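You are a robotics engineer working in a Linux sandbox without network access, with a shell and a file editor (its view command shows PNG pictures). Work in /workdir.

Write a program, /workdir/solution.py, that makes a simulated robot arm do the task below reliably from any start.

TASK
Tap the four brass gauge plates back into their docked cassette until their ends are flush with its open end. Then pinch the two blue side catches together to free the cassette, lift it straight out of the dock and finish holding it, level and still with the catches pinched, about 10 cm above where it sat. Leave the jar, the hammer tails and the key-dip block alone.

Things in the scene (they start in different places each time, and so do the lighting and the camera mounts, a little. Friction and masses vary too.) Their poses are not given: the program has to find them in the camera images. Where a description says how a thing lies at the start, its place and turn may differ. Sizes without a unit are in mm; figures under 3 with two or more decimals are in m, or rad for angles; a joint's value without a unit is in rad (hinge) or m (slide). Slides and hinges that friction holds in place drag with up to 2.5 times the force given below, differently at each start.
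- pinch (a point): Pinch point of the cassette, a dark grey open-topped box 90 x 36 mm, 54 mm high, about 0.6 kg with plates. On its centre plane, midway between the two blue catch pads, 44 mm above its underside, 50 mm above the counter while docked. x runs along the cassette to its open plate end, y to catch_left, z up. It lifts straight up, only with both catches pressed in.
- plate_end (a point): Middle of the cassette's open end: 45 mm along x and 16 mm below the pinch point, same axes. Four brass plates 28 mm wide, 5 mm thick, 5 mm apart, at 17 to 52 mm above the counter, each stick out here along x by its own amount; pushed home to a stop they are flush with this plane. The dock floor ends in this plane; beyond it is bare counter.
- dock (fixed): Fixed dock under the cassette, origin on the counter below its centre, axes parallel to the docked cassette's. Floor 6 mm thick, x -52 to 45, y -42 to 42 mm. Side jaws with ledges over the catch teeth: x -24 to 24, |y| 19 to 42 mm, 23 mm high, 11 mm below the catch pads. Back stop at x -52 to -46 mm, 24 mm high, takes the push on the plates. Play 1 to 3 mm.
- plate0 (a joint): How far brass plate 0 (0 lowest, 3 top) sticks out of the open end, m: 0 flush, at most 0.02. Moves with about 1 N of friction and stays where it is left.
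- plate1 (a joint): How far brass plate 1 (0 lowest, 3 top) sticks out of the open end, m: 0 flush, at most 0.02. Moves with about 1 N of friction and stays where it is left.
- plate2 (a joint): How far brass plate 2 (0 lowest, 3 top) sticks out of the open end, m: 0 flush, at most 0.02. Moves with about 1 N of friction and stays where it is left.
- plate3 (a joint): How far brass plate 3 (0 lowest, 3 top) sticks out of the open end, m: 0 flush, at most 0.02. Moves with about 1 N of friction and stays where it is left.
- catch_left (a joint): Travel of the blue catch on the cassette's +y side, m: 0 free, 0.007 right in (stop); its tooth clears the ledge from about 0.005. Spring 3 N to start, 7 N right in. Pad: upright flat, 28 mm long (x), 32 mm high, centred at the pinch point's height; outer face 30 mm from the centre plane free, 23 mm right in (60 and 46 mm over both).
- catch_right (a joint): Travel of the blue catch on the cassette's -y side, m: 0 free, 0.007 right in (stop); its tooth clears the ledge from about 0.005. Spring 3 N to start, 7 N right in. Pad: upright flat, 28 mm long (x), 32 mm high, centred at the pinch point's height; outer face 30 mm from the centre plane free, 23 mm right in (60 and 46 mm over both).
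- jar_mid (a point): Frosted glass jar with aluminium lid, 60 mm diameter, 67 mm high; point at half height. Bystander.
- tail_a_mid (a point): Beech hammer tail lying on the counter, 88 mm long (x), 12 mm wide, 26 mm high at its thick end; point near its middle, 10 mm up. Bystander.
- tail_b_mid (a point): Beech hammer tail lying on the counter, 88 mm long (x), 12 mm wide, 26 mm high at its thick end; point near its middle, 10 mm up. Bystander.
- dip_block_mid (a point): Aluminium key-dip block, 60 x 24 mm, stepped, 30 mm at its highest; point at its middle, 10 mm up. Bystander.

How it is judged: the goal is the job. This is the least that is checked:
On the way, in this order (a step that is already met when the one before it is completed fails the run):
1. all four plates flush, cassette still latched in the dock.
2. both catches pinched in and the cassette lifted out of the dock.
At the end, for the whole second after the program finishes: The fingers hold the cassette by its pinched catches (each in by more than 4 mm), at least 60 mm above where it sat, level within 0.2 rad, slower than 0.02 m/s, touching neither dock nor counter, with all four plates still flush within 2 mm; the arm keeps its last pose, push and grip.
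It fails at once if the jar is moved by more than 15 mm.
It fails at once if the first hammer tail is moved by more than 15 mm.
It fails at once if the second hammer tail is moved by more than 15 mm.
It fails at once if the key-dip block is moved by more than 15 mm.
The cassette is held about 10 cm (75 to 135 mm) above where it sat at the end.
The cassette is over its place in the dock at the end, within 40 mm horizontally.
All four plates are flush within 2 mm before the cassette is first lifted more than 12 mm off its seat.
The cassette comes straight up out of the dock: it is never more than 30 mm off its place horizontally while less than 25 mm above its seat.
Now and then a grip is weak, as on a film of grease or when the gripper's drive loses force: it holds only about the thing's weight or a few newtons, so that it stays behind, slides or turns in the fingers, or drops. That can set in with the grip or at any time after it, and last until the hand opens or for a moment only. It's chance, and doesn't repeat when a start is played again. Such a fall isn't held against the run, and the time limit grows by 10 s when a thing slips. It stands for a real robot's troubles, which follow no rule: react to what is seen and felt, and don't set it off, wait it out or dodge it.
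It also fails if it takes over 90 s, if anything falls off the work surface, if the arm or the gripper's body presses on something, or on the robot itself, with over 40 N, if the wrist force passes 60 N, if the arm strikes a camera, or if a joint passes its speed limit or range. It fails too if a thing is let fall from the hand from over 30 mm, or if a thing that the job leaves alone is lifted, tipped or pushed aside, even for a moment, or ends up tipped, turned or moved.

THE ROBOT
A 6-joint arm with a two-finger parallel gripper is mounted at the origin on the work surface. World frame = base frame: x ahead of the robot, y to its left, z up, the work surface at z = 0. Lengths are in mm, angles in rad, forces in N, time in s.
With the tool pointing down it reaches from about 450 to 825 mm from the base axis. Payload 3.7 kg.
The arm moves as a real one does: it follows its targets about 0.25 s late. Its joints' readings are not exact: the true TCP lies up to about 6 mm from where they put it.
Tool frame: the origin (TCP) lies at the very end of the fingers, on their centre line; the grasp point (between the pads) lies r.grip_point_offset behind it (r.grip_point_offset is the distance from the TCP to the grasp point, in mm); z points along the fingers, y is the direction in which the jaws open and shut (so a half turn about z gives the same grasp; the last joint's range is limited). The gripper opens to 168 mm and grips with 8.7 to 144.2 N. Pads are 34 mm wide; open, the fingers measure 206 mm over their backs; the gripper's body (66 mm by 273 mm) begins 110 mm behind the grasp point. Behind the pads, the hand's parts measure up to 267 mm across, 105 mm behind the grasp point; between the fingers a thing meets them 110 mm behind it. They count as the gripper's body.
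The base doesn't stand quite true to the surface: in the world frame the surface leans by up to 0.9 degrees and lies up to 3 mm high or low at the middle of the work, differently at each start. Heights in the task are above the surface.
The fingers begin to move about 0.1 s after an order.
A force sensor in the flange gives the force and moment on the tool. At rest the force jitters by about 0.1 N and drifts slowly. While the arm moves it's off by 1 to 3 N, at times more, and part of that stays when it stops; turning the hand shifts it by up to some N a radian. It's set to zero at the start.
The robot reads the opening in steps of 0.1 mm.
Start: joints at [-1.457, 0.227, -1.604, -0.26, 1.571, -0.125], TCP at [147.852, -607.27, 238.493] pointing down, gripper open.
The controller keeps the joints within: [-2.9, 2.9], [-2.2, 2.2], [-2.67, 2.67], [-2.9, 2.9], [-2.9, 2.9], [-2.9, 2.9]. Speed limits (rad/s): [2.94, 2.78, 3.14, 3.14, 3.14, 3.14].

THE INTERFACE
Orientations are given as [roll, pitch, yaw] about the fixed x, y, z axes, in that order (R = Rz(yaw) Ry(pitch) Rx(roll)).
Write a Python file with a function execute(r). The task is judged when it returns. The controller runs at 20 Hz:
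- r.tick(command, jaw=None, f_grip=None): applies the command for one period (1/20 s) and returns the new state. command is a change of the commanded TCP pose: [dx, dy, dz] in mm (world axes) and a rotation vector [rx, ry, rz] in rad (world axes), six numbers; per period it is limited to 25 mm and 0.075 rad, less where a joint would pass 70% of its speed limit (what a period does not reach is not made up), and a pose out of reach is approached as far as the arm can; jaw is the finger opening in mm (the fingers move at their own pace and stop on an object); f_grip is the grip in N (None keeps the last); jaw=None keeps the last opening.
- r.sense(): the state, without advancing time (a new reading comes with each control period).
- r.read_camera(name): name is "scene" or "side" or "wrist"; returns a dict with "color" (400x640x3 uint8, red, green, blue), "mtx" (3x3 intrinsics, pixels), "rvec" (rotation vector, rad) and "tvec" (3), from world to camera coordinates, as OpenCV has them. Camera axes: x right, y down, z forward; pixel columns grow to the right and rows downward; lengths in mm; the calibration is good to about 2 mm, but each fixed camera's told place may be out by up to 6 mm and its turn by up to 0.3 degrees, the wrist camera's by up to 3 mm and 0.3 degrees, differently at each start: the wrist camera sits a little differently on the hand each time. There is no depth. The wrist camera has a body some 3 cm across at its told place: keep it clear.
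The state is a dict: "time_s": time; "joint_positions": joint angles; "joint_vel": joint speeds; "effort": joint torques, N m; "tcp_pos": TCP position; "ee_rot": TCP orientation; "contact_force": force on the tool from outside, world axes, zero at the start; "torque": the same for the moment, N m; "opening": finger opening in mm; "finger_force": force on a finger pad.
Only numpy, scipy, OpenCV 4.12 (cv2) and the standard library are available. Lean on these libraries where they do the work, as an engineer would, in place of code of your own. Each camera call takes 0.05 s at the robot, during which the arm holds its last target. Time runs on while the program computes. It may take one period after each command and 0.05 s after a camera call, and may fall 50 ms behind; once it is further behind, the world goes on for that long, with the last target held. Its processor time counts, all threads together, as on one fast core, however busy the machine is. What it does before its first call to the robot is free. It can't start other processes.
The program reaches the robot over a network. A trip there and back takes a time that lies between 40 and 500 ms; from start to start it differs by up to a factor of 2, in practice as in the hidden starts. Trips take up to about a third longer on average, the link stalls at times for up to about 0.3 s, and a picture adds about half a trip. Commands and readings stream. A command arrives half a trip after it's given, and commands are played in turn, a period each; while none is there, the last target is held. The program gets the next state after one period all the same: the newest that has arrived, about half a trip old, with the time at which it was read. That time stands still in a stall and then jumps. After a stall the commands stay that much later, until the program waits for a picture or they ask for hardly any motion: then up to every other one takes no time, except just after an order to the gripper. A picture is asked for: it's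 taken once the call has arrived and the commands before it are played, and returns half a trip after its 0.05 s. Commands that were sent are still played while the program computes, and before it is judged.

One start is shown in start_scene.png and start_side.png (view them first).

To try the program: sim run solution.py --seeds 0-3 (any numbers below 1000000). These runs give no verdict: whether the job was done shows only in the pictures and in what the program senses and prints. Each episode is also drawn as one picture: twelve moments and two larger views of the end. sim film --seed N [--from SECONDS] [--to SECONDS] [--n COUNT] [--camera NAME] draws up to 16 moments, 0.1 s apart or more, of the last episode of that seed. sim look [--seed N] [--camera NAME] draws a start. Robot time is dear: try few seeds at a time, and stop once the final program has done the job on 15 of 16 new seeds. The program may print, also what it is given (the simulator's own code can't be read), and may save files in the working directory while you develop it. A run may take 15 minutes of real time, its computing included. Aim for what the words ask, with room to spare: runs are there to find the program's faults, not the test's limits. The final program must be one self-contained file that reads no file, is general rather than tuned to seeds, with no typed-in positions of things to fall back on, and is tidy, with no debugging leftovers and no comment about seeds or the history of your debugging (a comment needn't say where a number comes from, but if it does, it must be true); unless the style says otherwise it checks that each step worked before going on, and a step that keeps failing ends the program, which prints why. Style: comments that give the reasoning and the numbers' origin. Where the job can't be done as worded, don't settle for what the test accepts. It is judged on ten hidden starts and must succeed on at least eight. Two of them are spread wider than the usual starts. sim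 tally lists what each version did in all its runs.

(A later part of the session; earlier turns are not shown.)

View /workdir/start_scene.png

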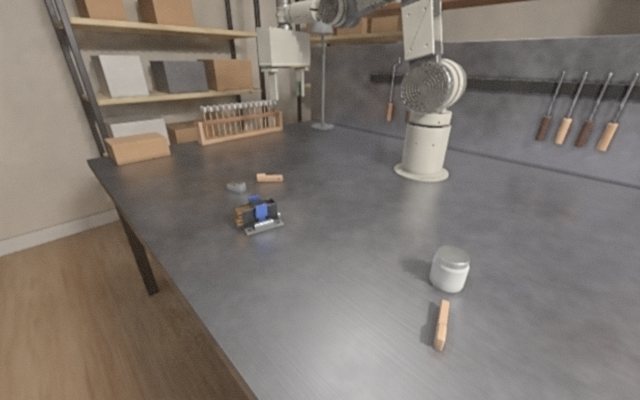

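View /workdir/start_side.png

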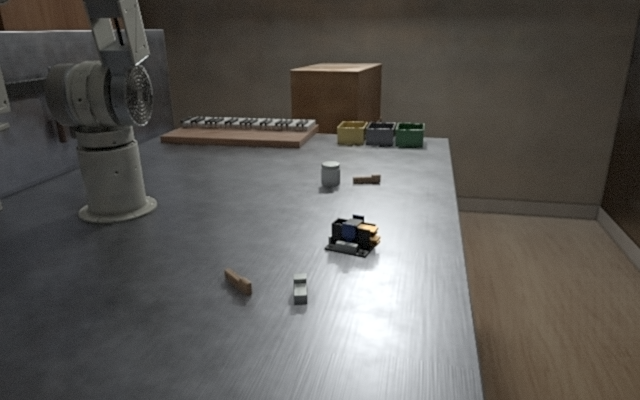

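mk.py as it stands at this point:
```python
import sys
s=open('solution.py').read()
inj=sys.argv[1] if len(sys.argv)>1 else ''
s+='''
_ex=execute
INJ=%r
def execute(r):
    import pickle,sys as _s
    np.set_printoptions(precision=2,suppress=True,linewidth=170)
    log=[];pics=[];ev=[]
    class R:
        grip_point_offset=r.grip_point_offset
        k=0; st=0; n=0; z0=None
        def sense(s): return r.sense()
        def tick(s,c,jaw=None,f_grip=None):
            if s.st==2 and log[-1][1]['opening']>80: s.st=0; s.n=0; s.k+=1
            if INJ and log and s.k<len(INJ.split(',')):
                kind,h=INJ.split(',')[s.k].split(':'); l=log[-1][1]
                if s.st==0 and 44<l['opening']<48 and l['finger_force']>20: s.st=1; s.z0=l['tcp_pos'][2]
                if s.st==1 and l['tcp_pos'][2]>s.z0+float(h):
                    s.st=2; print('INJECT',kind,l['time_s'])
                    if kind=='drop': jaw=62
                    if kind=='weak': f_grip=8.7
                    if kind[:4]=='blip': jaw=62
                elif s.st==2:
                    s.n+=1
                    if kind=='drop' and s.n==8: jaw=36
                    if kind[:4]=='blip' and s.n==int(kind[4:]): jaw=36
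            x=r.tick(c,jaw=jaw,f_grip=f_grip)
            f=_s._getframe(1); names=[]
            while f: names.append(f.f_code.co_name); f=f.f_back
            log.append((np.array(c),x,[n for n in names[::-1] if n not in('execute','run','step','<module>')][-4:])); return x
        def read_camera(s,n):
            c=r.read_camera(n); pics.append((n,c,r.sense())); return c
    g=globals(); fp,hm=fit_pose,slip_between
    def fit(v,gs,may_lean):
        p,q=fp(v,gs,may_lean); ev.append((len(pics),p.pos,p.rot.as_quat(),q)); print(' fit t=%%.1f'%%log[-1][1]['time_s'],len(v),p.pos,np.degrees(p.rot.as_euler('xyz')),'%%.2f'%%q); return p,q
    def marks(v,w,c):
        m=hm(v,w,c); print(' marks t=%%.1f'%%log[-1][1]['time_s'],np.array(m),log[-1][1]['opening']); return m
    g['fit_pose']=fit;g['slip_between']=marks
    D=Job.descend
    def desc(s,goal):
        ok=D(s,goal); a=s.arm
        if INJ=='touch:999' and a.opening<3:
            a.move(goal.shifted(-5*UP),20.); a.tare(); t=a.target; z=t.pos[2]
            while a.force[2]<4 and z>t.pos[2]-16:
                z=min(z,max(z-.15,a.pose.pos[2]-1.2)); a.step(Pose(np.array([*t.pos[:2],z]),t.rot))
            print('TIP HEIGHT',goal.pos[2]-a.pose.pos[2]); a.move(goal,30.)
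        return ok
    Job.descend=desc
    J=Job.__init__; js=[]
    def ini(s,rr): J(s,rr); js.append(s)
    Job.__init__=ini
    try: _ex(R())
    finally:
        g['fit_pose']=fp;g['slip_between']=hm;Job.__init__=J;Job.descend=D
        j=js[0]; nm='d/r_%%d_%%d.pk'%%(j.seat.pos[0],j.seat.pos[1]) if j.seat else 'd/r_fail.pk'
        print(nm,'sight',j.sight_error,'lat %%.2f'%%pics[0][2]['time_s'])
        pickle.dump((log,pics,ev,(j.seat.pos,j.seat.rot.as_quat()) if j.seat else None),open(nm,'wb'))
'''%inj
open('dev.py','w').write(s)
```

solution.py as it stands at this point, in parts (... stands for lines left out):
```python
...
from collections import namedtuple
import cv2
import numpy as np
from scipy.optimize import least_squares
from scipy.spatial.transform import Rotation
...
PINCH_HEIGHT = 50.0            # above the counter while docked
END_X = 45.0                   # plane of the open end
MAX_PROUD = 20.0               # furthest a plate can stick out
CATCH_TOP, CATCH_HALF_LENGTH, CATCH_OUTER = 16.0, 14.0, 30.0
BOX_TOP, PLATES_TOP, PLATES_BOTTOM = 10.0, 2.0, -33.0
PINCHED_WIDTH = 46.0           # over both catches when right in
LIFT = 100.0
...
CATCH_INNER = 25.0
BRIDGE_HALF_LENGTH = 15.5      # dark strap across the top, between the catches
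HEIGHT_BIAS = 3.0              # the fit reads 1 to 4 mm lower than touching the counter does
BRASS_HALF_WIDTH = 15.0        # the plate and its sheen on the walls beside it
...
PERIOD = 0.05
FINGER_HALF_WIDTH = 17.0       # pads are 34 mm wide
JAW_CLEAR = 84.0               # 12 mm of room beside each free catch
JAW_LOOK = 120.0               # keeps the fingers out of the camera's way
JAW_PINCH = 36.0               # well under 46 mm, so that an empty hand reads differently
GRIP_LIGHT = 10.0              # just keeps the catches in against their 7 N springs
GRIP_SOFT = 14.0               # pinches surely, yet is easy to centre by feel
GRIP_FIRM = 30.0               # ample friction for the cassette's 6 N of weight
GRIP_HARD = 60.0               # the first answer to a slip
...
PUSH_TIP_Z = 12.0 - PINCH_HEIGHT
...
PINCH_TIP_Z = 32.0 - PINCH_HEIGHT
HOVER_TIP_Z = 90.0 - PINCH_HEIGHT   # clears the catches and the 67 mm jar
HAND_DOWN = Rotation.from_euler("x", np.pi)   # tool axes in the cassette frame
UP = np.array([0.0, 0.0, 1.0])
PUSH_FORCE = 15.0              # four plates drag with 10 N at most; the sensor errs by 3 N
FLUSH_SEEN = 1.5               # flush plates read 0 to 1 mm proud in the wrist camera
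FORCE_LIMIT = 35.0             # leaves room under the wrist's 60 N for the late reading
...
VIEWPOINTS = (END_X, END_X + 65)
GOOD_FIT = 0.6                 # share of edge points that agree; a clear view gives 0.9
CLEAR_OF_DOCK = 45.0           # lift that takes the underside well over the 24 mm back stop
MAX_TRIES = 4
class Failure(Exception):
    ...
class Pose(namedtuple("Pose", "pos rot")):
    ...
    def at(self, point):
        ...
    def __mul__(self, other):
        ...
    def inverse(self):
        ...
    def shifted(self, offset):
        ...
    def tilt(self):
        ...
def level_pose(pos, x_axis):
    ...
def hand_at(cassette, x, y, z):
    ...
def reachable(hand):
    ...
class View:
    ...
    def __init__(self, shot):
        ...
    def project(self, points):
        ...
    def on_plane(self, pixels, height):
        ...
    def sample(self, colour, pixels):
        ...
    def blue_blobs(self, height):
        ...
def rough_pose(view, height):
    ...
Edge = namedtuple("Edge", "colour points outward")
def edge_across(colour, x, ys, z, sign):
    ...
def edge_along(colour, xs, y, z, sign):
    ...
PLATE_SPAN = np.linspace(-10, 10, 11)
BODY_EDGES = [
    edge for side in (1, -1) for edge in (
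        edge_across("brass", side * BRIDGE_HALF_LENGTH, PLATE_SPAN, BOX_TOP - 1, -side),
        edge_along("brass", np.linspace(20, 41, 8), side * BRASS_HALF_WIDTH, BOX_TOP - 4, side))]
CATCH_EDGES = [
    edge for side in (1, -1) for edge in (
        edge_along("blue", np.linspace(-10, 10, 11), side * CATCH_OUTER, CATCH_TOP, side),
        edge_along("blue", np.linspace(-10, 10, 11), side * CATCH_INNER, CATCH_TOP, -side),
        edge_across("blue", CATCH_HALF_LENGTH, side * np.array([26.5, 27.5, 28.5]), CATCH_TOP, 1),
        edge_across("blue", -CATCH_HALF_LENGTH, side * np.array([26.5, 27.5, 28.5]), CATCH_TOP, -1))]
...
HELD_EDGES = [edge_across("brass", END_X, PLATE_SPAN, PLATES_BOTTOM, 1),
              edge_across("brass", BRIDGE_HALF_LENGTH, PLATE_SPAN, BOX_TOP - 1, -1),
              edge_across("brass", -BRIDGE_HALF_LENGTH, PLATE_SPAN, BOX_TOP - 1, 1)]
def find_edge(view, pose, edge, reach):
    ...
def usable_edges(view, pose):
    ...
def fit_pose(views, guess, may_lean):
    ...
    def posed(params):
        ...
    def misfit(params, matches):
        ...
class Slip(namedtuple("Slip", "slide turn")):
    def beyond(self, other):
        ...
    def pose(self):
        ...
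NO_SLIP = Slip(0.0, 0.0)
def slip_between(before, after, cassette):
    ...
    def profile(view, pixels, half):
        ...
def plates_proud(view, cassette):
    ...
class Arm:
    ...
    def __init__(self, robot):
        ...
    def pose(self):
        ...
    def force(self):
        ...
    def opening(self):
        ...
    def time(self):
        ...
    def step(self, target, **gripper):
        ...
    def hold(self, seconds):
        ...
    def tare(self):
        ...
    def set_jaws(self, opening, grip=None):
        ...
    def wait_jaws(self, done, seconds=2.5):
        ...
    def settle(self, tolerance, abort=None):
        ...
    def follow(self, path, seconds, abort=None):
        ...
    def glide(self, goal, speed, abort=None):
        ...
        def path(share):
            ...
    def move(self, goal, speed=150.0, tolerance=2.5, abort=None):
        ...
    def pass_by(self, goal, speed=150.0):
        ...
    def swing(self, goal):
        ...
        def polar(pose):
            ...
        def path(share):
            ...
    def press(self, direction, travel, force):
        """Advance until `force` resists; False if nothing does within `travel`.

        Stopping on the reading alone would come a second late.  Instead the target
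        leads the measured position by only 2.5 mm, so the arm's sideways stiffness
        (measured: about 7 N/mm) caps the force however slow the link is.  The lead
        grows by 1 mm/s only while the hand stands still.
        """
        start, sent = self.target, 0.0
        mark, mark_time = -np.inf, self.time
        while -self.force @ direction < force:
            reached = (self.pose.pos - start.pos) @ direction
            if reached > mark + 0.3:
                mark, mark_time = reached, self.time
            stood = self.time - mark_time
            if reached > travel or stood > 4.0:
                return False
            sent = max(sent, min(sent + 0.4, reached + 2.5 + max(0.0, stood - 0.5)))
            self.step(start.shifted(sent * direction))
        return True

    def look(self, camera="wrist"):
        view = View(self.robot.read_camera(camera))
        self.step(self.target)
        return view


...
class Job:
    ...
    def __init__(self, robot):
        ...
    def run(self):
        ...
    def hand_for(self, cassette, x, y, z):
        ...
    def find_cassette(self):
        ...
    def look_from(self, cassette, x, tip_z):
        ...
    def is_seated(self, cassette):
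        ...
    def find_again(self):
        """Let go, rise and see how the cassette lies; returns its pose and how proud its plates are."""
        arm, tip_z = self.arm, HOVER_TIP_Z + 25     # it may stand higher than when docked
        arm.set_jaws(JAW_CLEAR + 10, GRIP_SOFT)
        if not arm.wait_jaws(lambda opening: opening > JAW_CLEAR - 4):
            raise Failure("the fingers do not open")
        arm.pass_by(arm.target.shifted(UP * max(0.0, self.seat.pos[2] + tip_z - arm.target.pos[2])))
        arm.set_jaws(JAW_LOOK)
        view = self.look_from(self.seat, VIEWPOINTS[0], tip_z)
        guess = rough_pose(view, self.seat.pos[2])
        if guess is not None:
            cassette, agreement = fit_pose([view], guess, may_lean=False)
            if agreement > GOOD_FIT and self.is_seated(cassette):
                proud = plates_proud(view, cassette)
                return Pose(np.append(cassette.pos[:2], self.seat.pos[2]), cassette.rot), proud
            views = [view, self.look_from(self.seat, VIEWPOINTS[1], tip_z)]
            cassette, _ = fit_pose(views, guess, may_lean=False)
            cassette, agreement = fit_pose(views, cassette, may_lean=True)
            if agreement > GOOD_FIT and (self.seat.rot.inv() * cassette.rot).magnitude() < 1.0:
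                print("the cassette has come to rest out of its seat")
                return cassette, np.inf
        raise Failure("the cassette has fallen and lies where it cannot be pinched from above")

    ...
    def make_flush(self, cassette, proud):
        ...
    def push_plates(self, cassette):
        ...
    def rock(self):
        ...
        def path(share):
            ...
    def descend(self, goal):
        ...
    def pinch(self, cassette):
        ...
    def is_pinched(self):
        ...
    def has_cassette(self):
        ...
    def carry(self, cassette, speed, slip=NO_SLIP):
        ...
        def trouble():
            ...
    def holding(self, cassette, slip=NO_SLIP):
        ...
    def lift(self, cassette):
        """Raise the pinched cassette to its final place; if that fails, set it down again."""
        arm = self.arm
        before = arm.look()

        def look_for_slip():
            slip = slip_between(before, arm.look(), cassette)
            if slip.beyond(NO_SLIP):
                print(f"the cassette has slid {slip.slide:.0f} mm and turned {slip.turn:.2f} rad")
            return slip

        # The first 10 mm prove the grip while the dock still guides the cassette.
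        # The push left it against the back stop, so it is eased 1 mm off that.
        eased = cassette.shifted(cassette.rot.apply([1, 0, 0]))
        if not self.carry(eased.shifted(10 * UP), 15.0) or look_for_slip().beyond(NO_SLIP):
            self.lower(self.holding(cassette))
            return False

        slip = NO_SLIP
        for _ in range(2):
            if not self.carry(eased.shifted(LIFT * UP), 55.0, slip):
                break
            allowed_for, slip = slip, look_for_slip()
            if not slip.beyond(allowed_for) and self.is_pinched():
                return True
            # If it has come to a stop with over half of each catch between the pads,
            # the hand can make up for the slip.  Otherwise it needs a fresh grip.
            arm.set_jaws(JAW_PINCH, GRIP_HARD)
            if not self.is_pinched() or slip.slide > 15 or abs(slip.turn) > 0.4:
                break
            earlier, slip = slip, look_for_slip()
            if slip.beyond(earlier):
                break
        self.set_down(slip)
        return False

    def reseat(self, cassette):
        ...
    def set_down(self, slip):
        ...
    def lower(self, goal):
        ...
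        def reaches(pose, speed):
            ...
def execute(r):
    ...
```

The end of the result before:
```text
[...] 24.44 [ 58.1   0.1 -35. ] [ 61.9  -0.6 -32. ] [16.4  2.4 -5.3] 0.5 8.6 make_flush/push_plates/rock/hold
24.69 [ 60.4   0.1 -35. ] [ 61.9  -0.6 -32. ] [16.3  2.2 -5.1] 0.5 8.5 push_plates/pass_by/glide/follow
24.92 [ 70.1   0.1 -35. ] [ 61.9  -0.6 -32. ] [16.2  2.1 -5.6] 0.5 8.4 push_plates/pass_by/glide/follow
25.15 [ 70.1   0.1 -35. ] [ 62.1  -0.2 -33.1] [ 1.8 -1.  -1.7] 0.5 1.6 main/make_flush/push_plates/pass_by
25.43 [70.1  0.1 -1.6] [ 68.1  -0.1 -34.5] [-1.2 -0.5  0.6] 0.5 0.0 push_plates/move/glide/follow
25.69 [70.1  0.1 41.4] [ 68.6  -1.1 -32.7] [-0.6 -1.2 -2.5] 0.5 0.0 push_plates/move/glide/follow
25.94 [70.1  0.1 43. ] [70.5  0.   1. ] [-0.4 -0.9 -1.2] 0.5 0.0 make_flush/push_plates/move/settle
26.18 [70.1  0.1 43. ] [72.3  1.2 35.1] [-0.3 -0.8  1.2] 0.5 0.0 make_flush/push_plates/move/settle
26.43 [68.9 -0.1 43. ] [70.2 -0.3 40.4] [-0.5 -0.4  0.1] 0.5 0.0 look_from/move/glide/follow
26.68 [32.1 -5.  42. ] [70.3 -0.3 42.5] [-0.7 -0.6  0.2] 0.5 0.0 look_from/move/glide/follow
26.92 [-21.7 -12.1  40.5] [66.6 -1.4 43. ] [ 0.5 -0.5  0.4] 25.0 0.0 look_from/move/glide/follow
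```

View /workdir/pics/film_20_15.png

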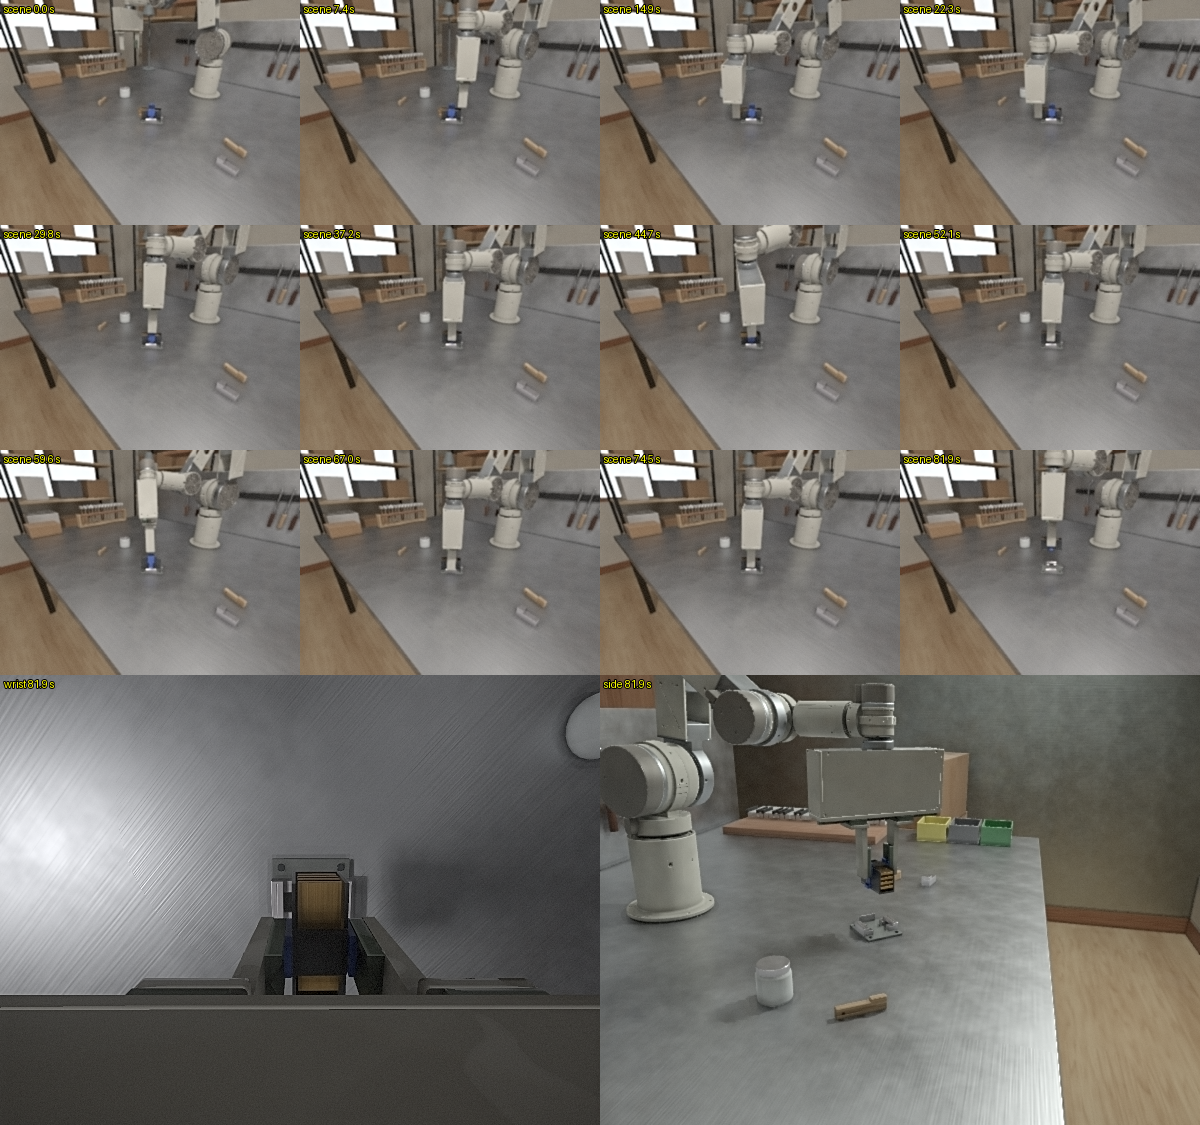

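```bash
cd /workdir; python3 - <<'E'
s=open('solution.py').read()
def rep(a,b):
    global s
    assert a in s,a
    s=s.replace(a,b)
def between(a,b,new):
    global s
    i=s.index(a); j=s.index(b,i) if b else len(s)
    s=s[:i]+new+s[j:]
between("        leads the measured position by only","    def look(self",'''        leads the measured position by only 2.2 mm, and up to 1.2 mm more to overcome
        drag, so the arm's sideways stiffness (measured: 5 to 7 N/mm) caps the force
        however slow the link is.  While the hand stands still the lead grows by 1 mm/s.
        """
        start, sent = self.target, 0.0
        mark, mark_time = -np.inf, self.time
        while (resistance := -self.force @ direction) < force:
            reached = (self.pose.pos - start.pos) @ direction
            if reached > mark + 0.3:
                mark, mark_time = reached, self.time
            stood = self.time - mark_time
            if reached > travel or stood > 4.0:
                return False
            lead = 2.2 + np.clip(resistance / 8.0, 0.0, 1.2) + max(0.0, stood - 0.5)
            sent = max(sent, min(sent + 0.3, reached + lead))
            self.step(start.shifted(sent * direction))
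        return True

''')
rep('''            if agreement > GOOD_FIT and (self.seat.rot.inv() * cassette.rot).magnitude() < 1.0:
''','''            # Leaning by more than 0.55 rad, the lower finger would meet the counter.
            turned = (self.seat.rot.inv() * cassette.rot).magnitude()
            if agreement > GOOD_FIT and cassette.tilt < 0.55 and turned < 1.0:
''')
rep('''        # The push left it against the back stop, so it is eased 1 mm off that.
        eased = cassette.shifted(cassette.rot.apply([1, 0, 0]))
''','''        # It rises 1 mm ahead of the back stop, against which the push left it.
        ahead = self.seat.inverse().at(cassette.pos)[0]
        eased = cassette.shifted(cassette.rot.apply([1 - ahead, 0, 0]))
''')
open('solution.py','w').write(s)
m=open('mk.py').read()
m=m.replace("            f=_s._getframe","            if 'hide' in INJ and s.st==2 and s.n<30: x=dict(x,opening=44.4,finger_force=30.)\n            f=_s._getframe")
open('mk.py','w').write(m)
E
cat solution.py; python3 mk.py blip3:92,hide:999; sim run dev.py --seeds 16
```

```text
"""Tap the gauge plates flush, pinch the catches and lift the cassette 10 cm.

The fixed cameras find the blue catches roughly; the wrist camera then fits a
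model of the cassette's colour edges.  That fit and the arm's targets share the
same joint readings, so the arm's 6 mm of absolute error drops out.  The side
of the shut fingers pushes all four plates home at once.  After the pinch the
wrist camera watches where the cassette sits in the hand; if it slips it is set
back in the dock (or found where it fell) and taken again.

Lengths are mm, angles rad, forces N.  The cassette frame is the task's: origin
at the pinch point, x to the open end, y to the left catch, z up.
"""
from collections import namedtuple

import cv2
import numpy as np
from scipy.optimize import least_squares
from scipy.spatial.transform import Rotation

# --- Cassette, from the task text (heights are relative to the pinch point) ---
PINCH_HEIGHT = 50.0            # above the counter while docked
END_X = 45.0                   # plane of the open end
MAX_PROUD = 20.0               # furthest a plate can stick out
CATCH_TOP, CATCH_HALF_LENGTH, CATCH_OUTER = 16.0, 14.0, 30.0
BOX_TOP, PLATES_TOP, PLATES_BOTTOM = 10.0, 2.0, -33.0
PINCHED_WIDTH = 46.0           # over both catches when right in
LIFT = 100.0
# --- Cassette, measured in wrist pictures ---
CATCH_INNER = 25.0
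BRIDGE_HALF_LENGTH = 15.5      # dark strap across the top, between the catches
HEIGHT_BIAS = 3.0              # the fit reads 1 to 4 mm lower than touching the counter does
BRASS_HALF_WIDTH = 15.0        # the plate and its sheen on the walls beside it

# --- Hand ---
PERIOD = 0.05
FINGER_HALF_WIDTH = 17.0       # pads are 34 mm wide
JAW_CLEAR = 84.0               # 12 mm of room beside each free catch
JAW_LOOK = 120.0               # keeps the fingers out of the camera's way
JAW_PINCH = 36.0               # well under 46 mm, so that an empty hand reads differently
GRIP_LIGHT = 10.0              # just keeps the catches in against their 7 N springs
GRIP_SOFT = 14.0               # pinches surely, yet is easy to centre by feel
GRIP_FIRM = 30.0               # ample friction for the cassette's 6 N of weight
GRIP_HARD = 60.0               # the first answer to a slip
# Fingertips 12 mm over the counter: midway between the dock's 6 mm floor and
# the lowest plate (17 to 22 mm), so a height error of 5 mm does no harm.
PUSH_TIP_Z = 12.0 - PINCH_HEIGHT
# Fingertips 32 mm over the counter: the pads cover the whole catch (from 34 mm
# up) and stay 9 mm above the dock's jaws.
PINCH_TIP_Z = 32.0 - PINCH_HEIGHT
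HOVER_TIP_Z = 90.0 - PINCH_HEIGHT   # clears the catches and the 67 mm jar
HAND_DOWN = Rotation.from_euler("x", np.pi)   # tool axes in the cassette frame
UP = np.array([0.0, 0.0, 1.0])

PUSH_FORCE = 15.0              # four plates drag with 10 N at most; the sensor errs by 3 N
FLUSH_SEEN = 1.5               # flush plates read 0 to 1 mm proud in the wrist camera
FORCE_LIMIT = 35.0             # leaves room under the wrist's 60 N for the late reading
# Camera positions along the cassette.  The first, over the open end, shows whether the
# plates are flush; the second gives the height, which one picture does only roughly.
VIEWPOINTS = (END_X, END_X + 65)
GOOD_FIT = 0.6                 # share of edge points that agree; a clear view gives 0.9
CLEAR_OF_DOCK = 45.0           # lift that takes the underside well over the 24 mm back stop
MAX_TRIES = 4


class Failure(Exception):
    """A step cannot be done; the text says why."""


class Pose(namedtuple("Pose", "pos rot")):
    """A rigid frame: a position and a scipy Rotation."""

    def at(self, point):
        return self.pos + self.rot.apply(point)

    def __mul__(self, other):
        return Pose(self.at(other.pos), self.rot * other.rot)

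    def inverse(self):
        back = self.rot.inv()
        return Pose(-back.apply(self.pos), back)

    def shifted(self, offset):
        return Pose(self.pos + offset, self.rot)

    @property
    def tilt(self):
        return np.arccos(np.clip(self.rot.apply(UP)[2], -1.0, 1.0))


def level_pose(pos, x_axis):
    yaw = np.arctan2(x_axis[1], x_axis[0])
    return Pose(np.asarray(pos, float), Rotation.from_euler("z", yaw))


def hand_at(cassette, x, y, z):
    """TCP pose with the fingertips at a point of the cassette frame, jaws along its y."""
    return cassette * Pose(np.array([x, y, z], float), HAND_DOWN)


def reachable(hand):
    """Near the base the elbow only stays inside its limit if the hand is held higher."""
    return hand.shifted(UP * max(0.0, 400.0 - np.hypot(*hand.pos[:2])))


# ------------------------------------------------------------------ vision ---

class View:
    """One picture, with its camera and maps of how blue and how brassy it is."""

    def __init__(self, shot):
        self.mtx = np.asarray(shot["mtx"], float)
        to_camera = Pose(np.ravel(shot["tvec"]).astype(float),
                         Rotation.from_rotvec(np.ravel(shot["rvec"])))
        self.camera = to_camera.inverse()
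        rgb = cv2.GaussianBlur(shot["color"].astype(np.float32), (0, 0), 0.7)
        red, green, blue = cv2.split(rgb)
        # Colour is scaled mostly by the whole picture's brightness.  Scaling each
        # pixel by its own alone would let shadows and noise pull the edges about.
        brightness = red + green + blue + 60.0
        scale = (brightness + 2 * np.median(brightness[::4, ::4])) / 3
        self.maps = {"blue": (blue - np.maximum(red, green)) / scale,
                     "brass": (red - blue) / scale}

    def project(self, points):
        pixels = self.camera.inverse().at(points) @ self.mtx.T
        return pixels[:, :2] / pixels[:, 2:]

    def on_plane(self, pixels, height):
        """Where the pixels' rays meet a horizontal plane (NaN if they never do)."""
        rays = np.c_[pixels, np.ones(len(pixels))] @ np.linalg.inv(self.mtx).T
        rays = self.camera.rot.apply(rays)
        reach = (height - self.camera.pos[2]) / rays[:, 2:]
        return self.camera.pos + rays * np.where(reach > 0, reach, np.nan)

    def sample(self, colour, pixels):
        pixels = pixels.astype(np.float32)
        return cv2.remap(self.maps[colour], pixels[..., 0], pixels[..., 1], cv2.INTER_LINEAR)

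    def blue_blobs(self, height):
        """Centres of the bluest patches within the arm's reach, the largest first.

        Glare can wash the catches out and lamps tint the counter, so blue is judged
        against its surroundings and against the bluest spot, not by a fixed level.
        """
        blue = cv2.GaussianBlur(self.maps["blue"], (0, 0), 1.0)
        blue -= cv2.blur(blue, (41, 41))
        rows, columns = np.nonzero(blue > 0.025)
        points = self.on_plane(np.c_[columns, rows], height)
        radius = np.hypot(points[:, 0], points[:, 1])
        strength = blue[rows, columns] * ((radius > 300) & (radius < 850) & (points[:, 0] > 0))
        strong = strength > 0.4 * strength.max(initial=0.0)
        mask = np.zeros(blue.shape, np.uint8)
        mask[rows[strong], columns[strong]] = 1
        _, _, stats, centres = cv2.connectedComponentsWithStats(mask)
        order = 1 + np.argsort(-stats[1:, cv2.CC_STAT_AREA])
        return [self.on_plane(centres[[i]], height)[0] for i in order]


def rough_pose(view, height):
    """Level pose from the two catches in a wrist picture, or None if they are not seen."""
    blobs = view.blue_blobs(height + CATCH_TOP)
    partners = [p for p in blobs[1:] if 40 < np.linalg.norm(p - blobs[0]) < 75]
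    if not partners:
        return None
    across = partners[0] - blobs[0]
    centre = (partners[0] + blobs[0]) / 2 - CATCH_TOP * UP
    # Of the two ways round, the open end is the one with more brass: the other
    # end shows the empty back of the box.
    patch = [(x, y, PLATES_TOP) for x in range(28, 46, 3) for y in range(-9, 10, 3)]
    poses = [level_pose(centre, sign * np.cross(across, UP)) for sign in (1, -1)]
    return max(poses, key=lambda p: view.sample("brass", view.project(p.at(patch))[None]).mean())


Edge = namedtuple("Edge", "colour points outward")


def edge_across(colour, x, ys, z, sign):
    """Edge along y, with its colour on the -x (sign 1) or +x (sign -1) side."""
    return Edge(colour, np.array([(x, y, z) for y in ys], float), np.array([sign, 0.0, 0.0]))


def edge_along(colour, xs, y, z, sign):
    return Edge(colour, np.array([(x, y, z) for x in xs], float), np.array([0.0, sign, 0.0]))


PLATE_SPAN = np.linspace(-10, 10, 11)
BODY_EDGES = [
    edge for side in (1, -1) for edge in (
        edge_across("brass", side * BRIDGE_HALF_LENGTH, PLATE_SPAN, BOX_TOP - 1, -side),
        edge_along("brass", np.linspace(20, 41, 8), side * BRASS_HALF_WIDTH, BOX_TOP - 4, side))]
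CATCH_EDGES = [
    edge for side in (1, -1) for edge in (
        edge_along("blue", np.linspace(-10, 10, 11), side * CATCH_OUTER, CATCH_TOP, side),
        edge_along("blue", np.linspace(-10, 10, 11), side * CATCH_INNER, CATCH_TOP, -side),
        edge_across("blue", CATCH_HALF_LENGTH, side * np.array([26.5, 27.5, 28.5]), CATCH_TOP, 1),
        edge_across("blue", -CATCH_HALF_LENGTH, side * np.array([26.5, 27.5, 28.5]), CATCH_TOP, -1))]
# In the hand the fingers hide the catches.  These edges remain, and all move in
# the picture if the cassette slides or turns between the pads.  The camera is
# ahead of the open end, so the lowest plate makes the outline there.
HELD_EDGES = [edge_across("brass", END_X, PLATE_SPAN, PLATES_BOTTOM, 1),
              edge_across("brass", BRIDGE_HALF_LENGTH, PLATE_SPAN, BOX_TOP - 1, -1),
              edge_across("brass", -BRIDGE_HALF_LENGTH, PLATE_SPAN, BOX_TOP - 1, 1)]


def find_edge(view, pose, edge, reach):
    """Search across a predicted edge, `reach` pixels each way, for the fall in its colour.

    Returns the pixels found, their unit normals and which of them are distinct.
    """
    pixels = view.project(pose.at(edge.points))
    tangent = pixels[-1] - pixels[0]
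    normal = np.array([-tangent[1], tangent[0]]) / np.linalg.norm(tangent)
    normal *= np.sign(normal @ (view.project(pose.at(edge.points + edge.outward)) - pixels)[0])
    steps = np.arange(-reach, reach + 0.01, 0.25)
    line = pixels[:, None] + steps[None, :, None] * normal
    fall = view.sample(edge.colour, line - normal) - view.sample(edge.colour, line + normal)
    found = pixels + steps[fall.argmax(axis=1), None] * normal
    return found, normal, fall.max(axis=1) > 0.025


def usable_edges(view, pose):
    """A catch's top edge makes no colour step when the blue face below it is in sight."""
    camera = pose.inverse().at(view.camera.pos)
    return BODY_EDGES + [edge for edge in CATCH_EDGES
                         if (camera - edge.points[0]) @ edge.outward < 0.15 * camera[2]]


def fit_pose(views, guess, may_lean):
    """Fit the edge model to the views; returns the pose and the share of edge points that agree.

    The unknowns are a shift, a turn, and a margin in pixels by which blur grows
    or shrinks the coloured areas, which would otherwise bias the range.  Each is
    weakly tied to the guess; roll and pitch are pinned unless `may_lean`.
    """
    lean = 0.15 if may_lean else 1e-4
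    leeway = np.array([10, 10, 10, lean, lean, 0.2, 0.5])

    def posed(params):
        return guess * Pose(params[:3], Rotation.from_rotvec(params[3:6]))

    def misfit(params, matches):
        pose = posed(params)
        errors = [np.sum((view.project(pose.at(points)) - found) * normals, axis=1) + params[6]
                  for view, points, found, normals in matches]
        return np.concatenate(errors + [params / leeway])

    params = np.zeros(7)
    for reach in (8, 6, 4, 2.5, 2.5):
        pose, matches, sought = posed(params), [], 0
        for view in views:
            rows = []
            for edge in usable_edges(view, pose):
                found, normal, clear = find_edge(view, pose, edge, reach)
                rows.append(np.c_[edge.points, found, np.tile(normal, (len(found), 1))][clear])
                sought += len(found)
            rows = np.vstack(rows)
            if len(rows) < 10:
                return guess, 0.0
            matches.append((view, rows[:, :3], rows[:, 3:5], rows[:, 5:]))
        result = least_squares(misfit, params, args=(matches,), loss="soft_l1", f_scale=0.5,
                               x_scale=leeway, max_nfev=12)
        params = result.x
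    return posed(params), np.sum(np.abs(result.fun[:-7]) < 1.5) / sought


class Slip(namedtuple("Slip", "slide turn")):
    def beyond(self, other):
        """Does it differ from `other` by more than the measurement's noise?"""
        return abs(self.slide - other.slide) > 2.5 or abs(self.turn - other.turn) > 0.06

    @property
    def pose(self):
        return Pose(-self.slide * UP, Rotation.from_euler("y", self.turn))


NO_SLIP = Slip(0.0, 0.0)


def slip_between(before, after, cassette):
    """How far the held cassette slid down and turned nose-down between two wrist pictures.

    The camera rides with the hand, so a firmly held cassette stays on the same
    pixels; `cassette` is its pose in the first picture.  Flat pads leave it free to
    slide and to turn about the jaws' axis only.  Each pair of the two is scored by
    how well the edges' colour profiles match at the rows it would move them to.
    """
    step, size, reach = 0.25, 7, 30         # pixel rows

    def profile(view, pixels, half):
        rows = np.arange(-half, half + 0.01, step)
        lines = pixels[None] + rows[:, None, None] * [0, 1]
        return view.sample("brass", lines).mean(axis=1, keepdims=True)

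    slides, turns = (grid.ravel() for grid in np.meshgrid(np.arange(-3, 32, 0.5),
                                                          np.arange(-0.5, 0.5, 0.01)))
    turned = Rotation.from_euler("y", turns[:, None])
    shifts, score = np.arange(-reach, reach + 0.01, step), 0.0
    for edge in HELD_EDGES:
        pixels = before.project(cassette.at(edge.points))
        match = cv2.matchTemplate(profile(after, pixels, size + reach),
                                  profile(before, pixels, size), cv2.TM_CCOEFF_NORMED)
        moved = turned.apply(edge.points.mean(axis=0)) - slides[:, None] * UP
        rows = before.project(cassette.at(moved))[:, 1] - pixels[:, 1].mean()
        score = score + np.interp(rows, shifts, match.ravel(), left=-1.0, right=-1.0)
    best = np.argmax(score)
    return Slip(slides[best], turns[best])


def plates_proud(view, cassette):
    """How far the furthest plate sticks out, seen from straight over the open end.

    From there all four plate ends line up, whatever their heights.
    """
    xs = np.arange(END_X - 15, END_X + MAX_PROUD + 10, 0.25)
    grid = np.array([(x, y, (PLATES_TOP + PLATES_BOTTOM) / 2) for x in xs for y in PLATE_SPAN])
    pixels = view.project(cassette.at(grid)).reshape(len(xs), -1, 2)
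    profile = np.median(view.sample("brass", pixels), axis=1)
    half = (profile[:20].mean() + profile[-20:].mean()) / 2
< truncated lines 319-473 >
...ets."""

    def __init__(self, robot):
        self.arm = Arm(robot)
        self.camera_in_hand = None
        self.seat = None                # the cassette's pose when docked
        # Felt minus seen position, in cassette axes.  This is mostly the wrist camera's
        # mounting error: x is learnt from the push, y from the pinch.
        self.sight_error = np.array([0.0, 0.0, HEIGHT_BIAS])

    def run(self):
        self.seat = cassette = self.find_cassette()
        proud = np.inf                  # the first push is always made
        for _ in range(MAX_TRIES):
            if self.is_seated(cassette):
                cassette = self.make_flush(cassette, proud)
                if self.pinch(cassette) and self.lift(cassette):
                    return
            elif self.pinch(cassette):
                # A fall shakes the plates out, and only the dock can take the push.
                self.reseat(cassette)
            cassette, proud = self.find_again()
        raise Failure(f"the cassette was still not held after {MAX_TRIES} tries")

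    def hand_for(self, cassette, x, y, z):
        return hand_at(cassette, *(self.sight_error + [x, y, z]))

    # --- finding ---

    def find_cassette(self):
        """Go where a fixed camera sees blue, and measure the cassette from close above."""
        arm = self.arm
        arm.set_jaws(JAW_LOOK)
        for camera in ("scene", "side"):
            blobs = arm.look(camera).blue_blobs(PINCH_HEIGHT)
            if not blobs:
                continue
            # 40 mm short of the spot, the fingers and the hand's body hide nothing of it.
            arm.swing(reachable(hand_at(level_pose(blobs[0], blobs[0]), -40, 0, 90)))
            view = arm.look()
            self.camera_in_hand = (arm.pose.inverse() * view.camera).pos
            guess = rough_pose(view, PINCH_HEIGHT)
            if guess is None:
                continue
            guess, _ = fit_pose([view], guess, may_lean=False)
            views = [self.look_from(guess, x, HOVER_TIP_Z + 5) for x in VIEWPOINTS]
            cassette, agreement = fit_pose(views, guess, may_lean=False)
            if agreement > GOOD_FIT:
                return cassette
        raise Failure("the cameras do not show the cassette")

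    def look_from(self, cassette, x, tip_z):
        """Picture with the wrist camera straight above a point of a level cassette's x axis."""
        ahead, aside, _ = HAND_DOWN.apply(self.camera_in_hand)
        self.arm.move(reachable(hand_at(cassette, x - ahead, -aside, tip_z)))
        return self.arm.look()

    def is_seated(self, cassette):
        """Resting on the ledges or the back stop, it stands some 10 mm too high."""
        offset = np.abs((self.seat.inverse() * cassette).pos)
        return np.all(offset < [5.0, 3.0, 6.0]) and cassette.tilt < 0.01

    def find_again(self):
        """Let go, rise and see how the cassette lies; returns its pose and how proud its plates are."""
        arm, tip_z = self.arm, HOVER_TIP_Z + 25     # it may stand higher than when docked
        arm.set_jaws(JAW_CLEAR + 10, GRIP_SOFT)
        if not arm.wait_jaws(lambda opening: opening > JAW_CLEAR - 4):
            raise Failure("the fingers do not open")
        arm.pass_by(arm.target.shifted(UP * max(0.0, self.seat.pos[2] + tip_z - arm.target.pos[2])))
        arm.set_jaws(JAW_LOOK)
        view = self.look_from(self.seat, VIEWPOINTS[0], tip_z)
        guess = rough_pose(view, self.seat.pos[2])
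        if guess is not None:
            cassette, agreement = fit_pose([view], guess, may_lean=False)
            if agreement > GOOD_FIT and self.is_seated(cassette):
                proud = plates_proud(view, cassette)
                return Pose(np.append(cassette.pos[:2], self.seat.pos[2]), cassette.rot), proud
            views = [view, self.look_from(self.seat, VIEWPOINTS[1], tip_z)]
            cassette, _ = fit_pose(views, guess, may_lean=False)
            cassette, agreement = fit_pose(views, cassette, may_lean=True)
            # Leaning by more than 0.55 rad, the lower finger would meet the counter.
            turned = (self.seat.rot.inv() * cassette.rot).magnitude()
            if agreement > GOOD_FIT and cassette.tilt < 0.55 and turned < 1.0:
                print("the cassette has come to rest out of its seat")
                return cassette, np.inf
        raise Failure("the cassette has fallen and lies where it cannot be pinched from above")

    # --- plates ---

    def make_flush(self, cassette, proud):
        """Push the plates home until the camera agrees; returns the cassette's pose after it."""
        for _ in range(2):
            if proud < FLUSH_SEEN:
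                return cassette
            felt = self.push_plates(cassette)
            view = self.look_from(cassette, END_X, HOVER_TIP_Z)
            seen, agreement = fit_pose([view], cassette, may_lean=False)
            if agreement < GOOD_FIT:
                raise Failure("the cassette is not where it was before the push")
            proud = plates_proud(view, seen)
            print(f"pushed: the plates' ends are seen {proud:+.1f} mm from the open end")
            # The push slid the cassette through its play, onto the back stop.
            self.seat = cassette = Pose(np.append(seen.pos[:2], cassette.pos[2]), cassette.rot)
            self.sight_error[0] = cassette.inverse().at(felt)[0]
        if proud > 2 * FLUSH_SEEN:
            raise Failure("the plates will not go flush")
        return cassette

    def push_plates(self, cassette):
        """Push with the side of the shut fingers; returns the pinch point as the stop gives it."""
        arm, inward = self.arm, cassette.rot.apply([-1, 0, 0])
        home = END_X + FINGER_HALF_WIDTH        # TCP's x with the fingers on the open end
        start = home + MAX_PROUD + 8            # 8 mm: twice the camera's worst error
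        arm.set_jaws(0, GRIP_FIRM)
        arm.move(self.hand_for(cassette, start, 0, HOVER_TIP_Z), tolerance=4.0)
        if not arm.wait_jaws(lambda opening: opening < 3):
            raise Failure("the fingers do not shut")
        if not self.descend(self.hand_for(cassette, start, 0, PUSH_TIP_Z)):
            raise Failure("something is in the way in front of the plates")
        arm.tare()
        # With the camera 4 mm out, the play and the arm's give keep this under 20 N.
        arm.move(self.hand_for(cassette, home + 1, 0, PUSH_TIP_Z), speed=25.0, tolerance=4.0,
                 abort=lambda: np.linalg.norm(arm.force) > PUSH_FORCE)
        stopped = arm.press(inward, 10.0, PUSH_FORCE)
        if stopped:
            self.rock()
        felt = arm.pose.pos + inward * home
        # Back off before rising, so that the pads do not drag the cassette up.
        arm.pass_by(arm.target.shifted(-12 * inward), speed=40.0)
        arm.move(arm.target.shifted(UP * (HOVER_TIP_Z - PUSH_TIP_Z)), tolerance=12.0)
        arm.set_jaws(JAW_CLEAR)
        if not stopped:
            raise Failure("no stop was felt behind the plates")
        return felt

    def rock(self):
        """Rock the pressing fingers, so that at some moment they lie flat on the open end.

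        The counter may lean by 0.9 degrees and the wrist yields by 0.4 under the
        push; held still, the fingers could leave an outer plate 1 mm proud.
        """
        # The pivot is on the fingers' pushing face, half way up the open end.
        pivot = Pose(np.array([-FINGER_HALF_WIDTH, 0.0, -24.0]), Rotation.identity())
        centre = self.arm.target * pivot

        def path(share):
            angle = np.radians(1.5) * np.sin(2 * np.pi * share)
            return centre * Pose(np.zeros(3), Rotation.from_euler("y", angle)) * pivot.inverse()

        self.arm.follow(path, 2.0, abort=lambda: np.linalg.norm(self.arm.force) > FORCE_LIMIT)
        self.arm.hold(0.6)

    def descend(self, goal):
        """Lower the hand to `goal`; if it meets something, go back up and return False."""
        arm, start = self.arm, self.arm.target
        arm.tare()
        if arm.move(goal, speed=55.0, tolerance=1.5, abort=lambda: np.linalg.norm(arm.force) > 12):
            return True
        arm.move(start, tolerance=4.0)
        return False

    # --- pinch and lift ---

    def pinch(self, cassette):
        """Close on the catches, centred by feel; True once both are right in."""
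        arm = self.arm
        arm.set_jaws(JAW_CLEAR)
        arm.move(self.hand_for(cassette, 0, 0, HOVER_TIP_Z), tolerance=4.0)
        if not self.descend(self.hand_for(cassette, 0, 0, PINCH_TIP_Z)):
            print("the fingers met something beside the catches")
            return False
        arm.tare()
        arm.set_jaws(JAW_PINCH, GRIP_SOFT)
        arm.wait_jaws(lambda opening: opening < 2 * CATCH_OUTER - 2)
        # Off centre, one catch bottoms first and shoves the cassette against the dock,
        # where it would bind.  Give way to that force, at some 5 N per mm.
        sideways = cassette.rot.apply([0, 1, 0])
        for _ in range(4):
            arm.hold(0.2)
            side_force = arm.hold(0.2) @ sideways
            if abs(side_force) < 3.0:
                break
            give = np.clip(side_force / 5.0, -2.0, 2.0)
            self.sight_error[1] += give
            arm.step(arm.target.shifted(sideways * give))
            arm.hold(0.7)
        arm.set_jaws(JAW_PINCH, GRIP_FIRM)
        until = arm.time + 1.5
        while arm.state["finger_force"] < 0.8 * GRIP_FIRM and arm.time < until:
            arm.step(arm.target)
        if not self.is_pinched():
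            print(f"the catches are not pinched: the fingers are {arm.opening:.1f} mm apart")
        return self.is_pinched()

    def is_pinched(self):
        """At 48 mm each catch is in by 5 mm at least, which clears its ledge."""
        return self.has_cassette() and self.arm.opening < PINCHED_WIDTH + 2

    def has_cassette(self):
        return self.arm.opening > JAW_PINCH + 4 and self.arm.state["finger_force"] > 0.5

    def carry(self, cassette, speed, slip=NO_SLIP):
        """Take the held cassette to a pose; False as soon as the pinch fails or it snags."""
        arm = self.arm

        def trouble():
            return not self.is_pinched() or np.linalg.norm(arm.force) > FORCE_LIMIT

        if arm.move(self.holding(cassette, slip), speed, abort=trouble):
            return True
        print(f"lift stopped: fingers {arm.opening:.1f} mm apart, "
              f"{np.linalg.norm(arm.force):.0f} N on the wrist")
        return False

    def holding(self, cassette, slip=NO_SLIP):
        """Hand pose that puts the held cassette, slipped as it is, at the given pose."""
        return self.hand_for(cassette * slip.pose.inverse(), 0, 0, PINCH_TIP_Z)

    def lift(self, cassette):
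        """Raise the pinched cassette to its final place; if that fails, set it down again."""
        arm = self.arm
        before = arm.look()

        def look_for_slip():
            slip = slip_between(before, arm.look(), cassette)
            if slip.beyond(NO_SLIP):
                print(f"the cassette has slid {slip.slide:.0f} mm and turned {slip.turn:.2f} rad")
            return slip

        # The first 10 mm prove the grip while the dock still guides the cassette.
        # It rises 1 mm ahead of the back stop, against which the push left it.
        ahead = self.seat.inverse().at(cassette.pos)[0]
        eased = cassette.shifted(cassette.rot.apply([1 - ahead, 0, 0]))
        if not self.carry(eased.shifted(10 * UP), 15.0) or look_for_slip().beyond(NO_SLIP):
            self.lower(self.holding(cassette))
            return False

        slip = NO_SLIP
        for _ in range(2):
            if not self.carry(eased.shifted(LIFT * UP), 55.0, slip):
                break
            allowed_for, slip = slip, look_for_slip()
            if not slip.beyond(allowed_for) and self.is_pinched():
                return True
            # If it has come to a stop with over half of each catch between the pads,
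            # the hand can make up for the slip.  Otherwise it needs a fresh grip.
            arm.set_jaws(JAW_PINCH, GRIP_HARD)
            if not self.is_pinched() or slip.slide > 15 or abs(slip.turn) > 0.4:
                break
            earlier, slip = slip, look_for_slip()
            if slip.beyond(earlier):
                break
        self.set_down(slip)
        return False

    def reseat(self, cassette):
        """Take the cassette from where it came to rest, level it and stand it in the dock."""
        clear = Pose(np.append(cassette.pos[:2], self.seat.pos[2] + CLEAR_OF_DOCK), self.seat.rot)
        self.carry(clear, 40.0)
        self.set_down(NO_SLIP)

    def set_down(self, slip):
        """Return the cassette to its seat, 1.5 mm (half the play) off the back stop.

        The hand makes up for its turn but not for its slide: landing undoes that.
        """
        seat = self.seat.shifted(self.seat.rot.apply([1.5, 0, 0]))
        self.lower(self.holding(seat, Slip(0.0, slip.turn)))

    def lower(self, goal):
        """Bring the hand down to `goal`, unless the cassette is lost: it might then be in the way.

        It may hang lower than it was gripped, by up to the catches' overlap with the
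        pads.  For that last stretch the grip is light, so that on landing the cassette
        slides back up between the pads instead of loading the wrist.
        """
        arm, overlap = self.arm, CATCH_TOP - PINCH_TIP_Z

        def reaches(pose, speed):
            # A grip may fail for a moment and come back; an empty hand shuts further.
            while not arm.glide(pose, speed, abort=lambda: not self.has_cassette()):
                arm.wait_jaws(lambda opening: self.has_cassette() or opening < JAW_PINCH + 4)
                if not self.has_cassette():
                    return False
            return True

        if arm.target.pos[2] > goal.pos[2] + overlap and not reaches(goal.shifted(UP * overlap), 70.0):
            return
        arm.set_jaws(JAW_PINCH, GRIP_LIGHT)
        if reaches(goal, 25.0):
            arm.hold(0.5)


def execute(r):
    try:
        Job(r).run()
        print("done: plates flush, cassette held by its catches 10 cm over the dock")
    except Failure as failure:
        print(f"stopped: {failure}")
seed 16: ran (39.92 s)
  peaks (forces smoothed over 0.04 s; joint_speed as a share of its limit): {'wrist_N': 29.16, 'joint_speed': 0.21}
  printed:
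     fit t=6.2 1 [463.14  93.94  51.82] [ 0.    0.   21.03] 0.86
     fit t=10.9 2 [462.76  94.02  50.22] [ 0.    0.   20.55] 0.87
     fit t=26.0 1 [461.63  93.2   52.  ] [ 0.   0.  20.6] 1.00
    pushed: the plates' ends are seen +0.0 mm from the open end
     marks t=34.6 [0. 0.] 44.449999999999996
    INJECT blip3 36.8417
     marks t=38.1 [0.5 0. ] 44.4
    done: plates flush, cassette held by its catches 10 cm over the dock
    d/r_461_93.pk sight [1.02 0.   3.  ] lat 0.66
seed 16 drawn, picture: /workdir/pics/film_21_16.png
1 run
```

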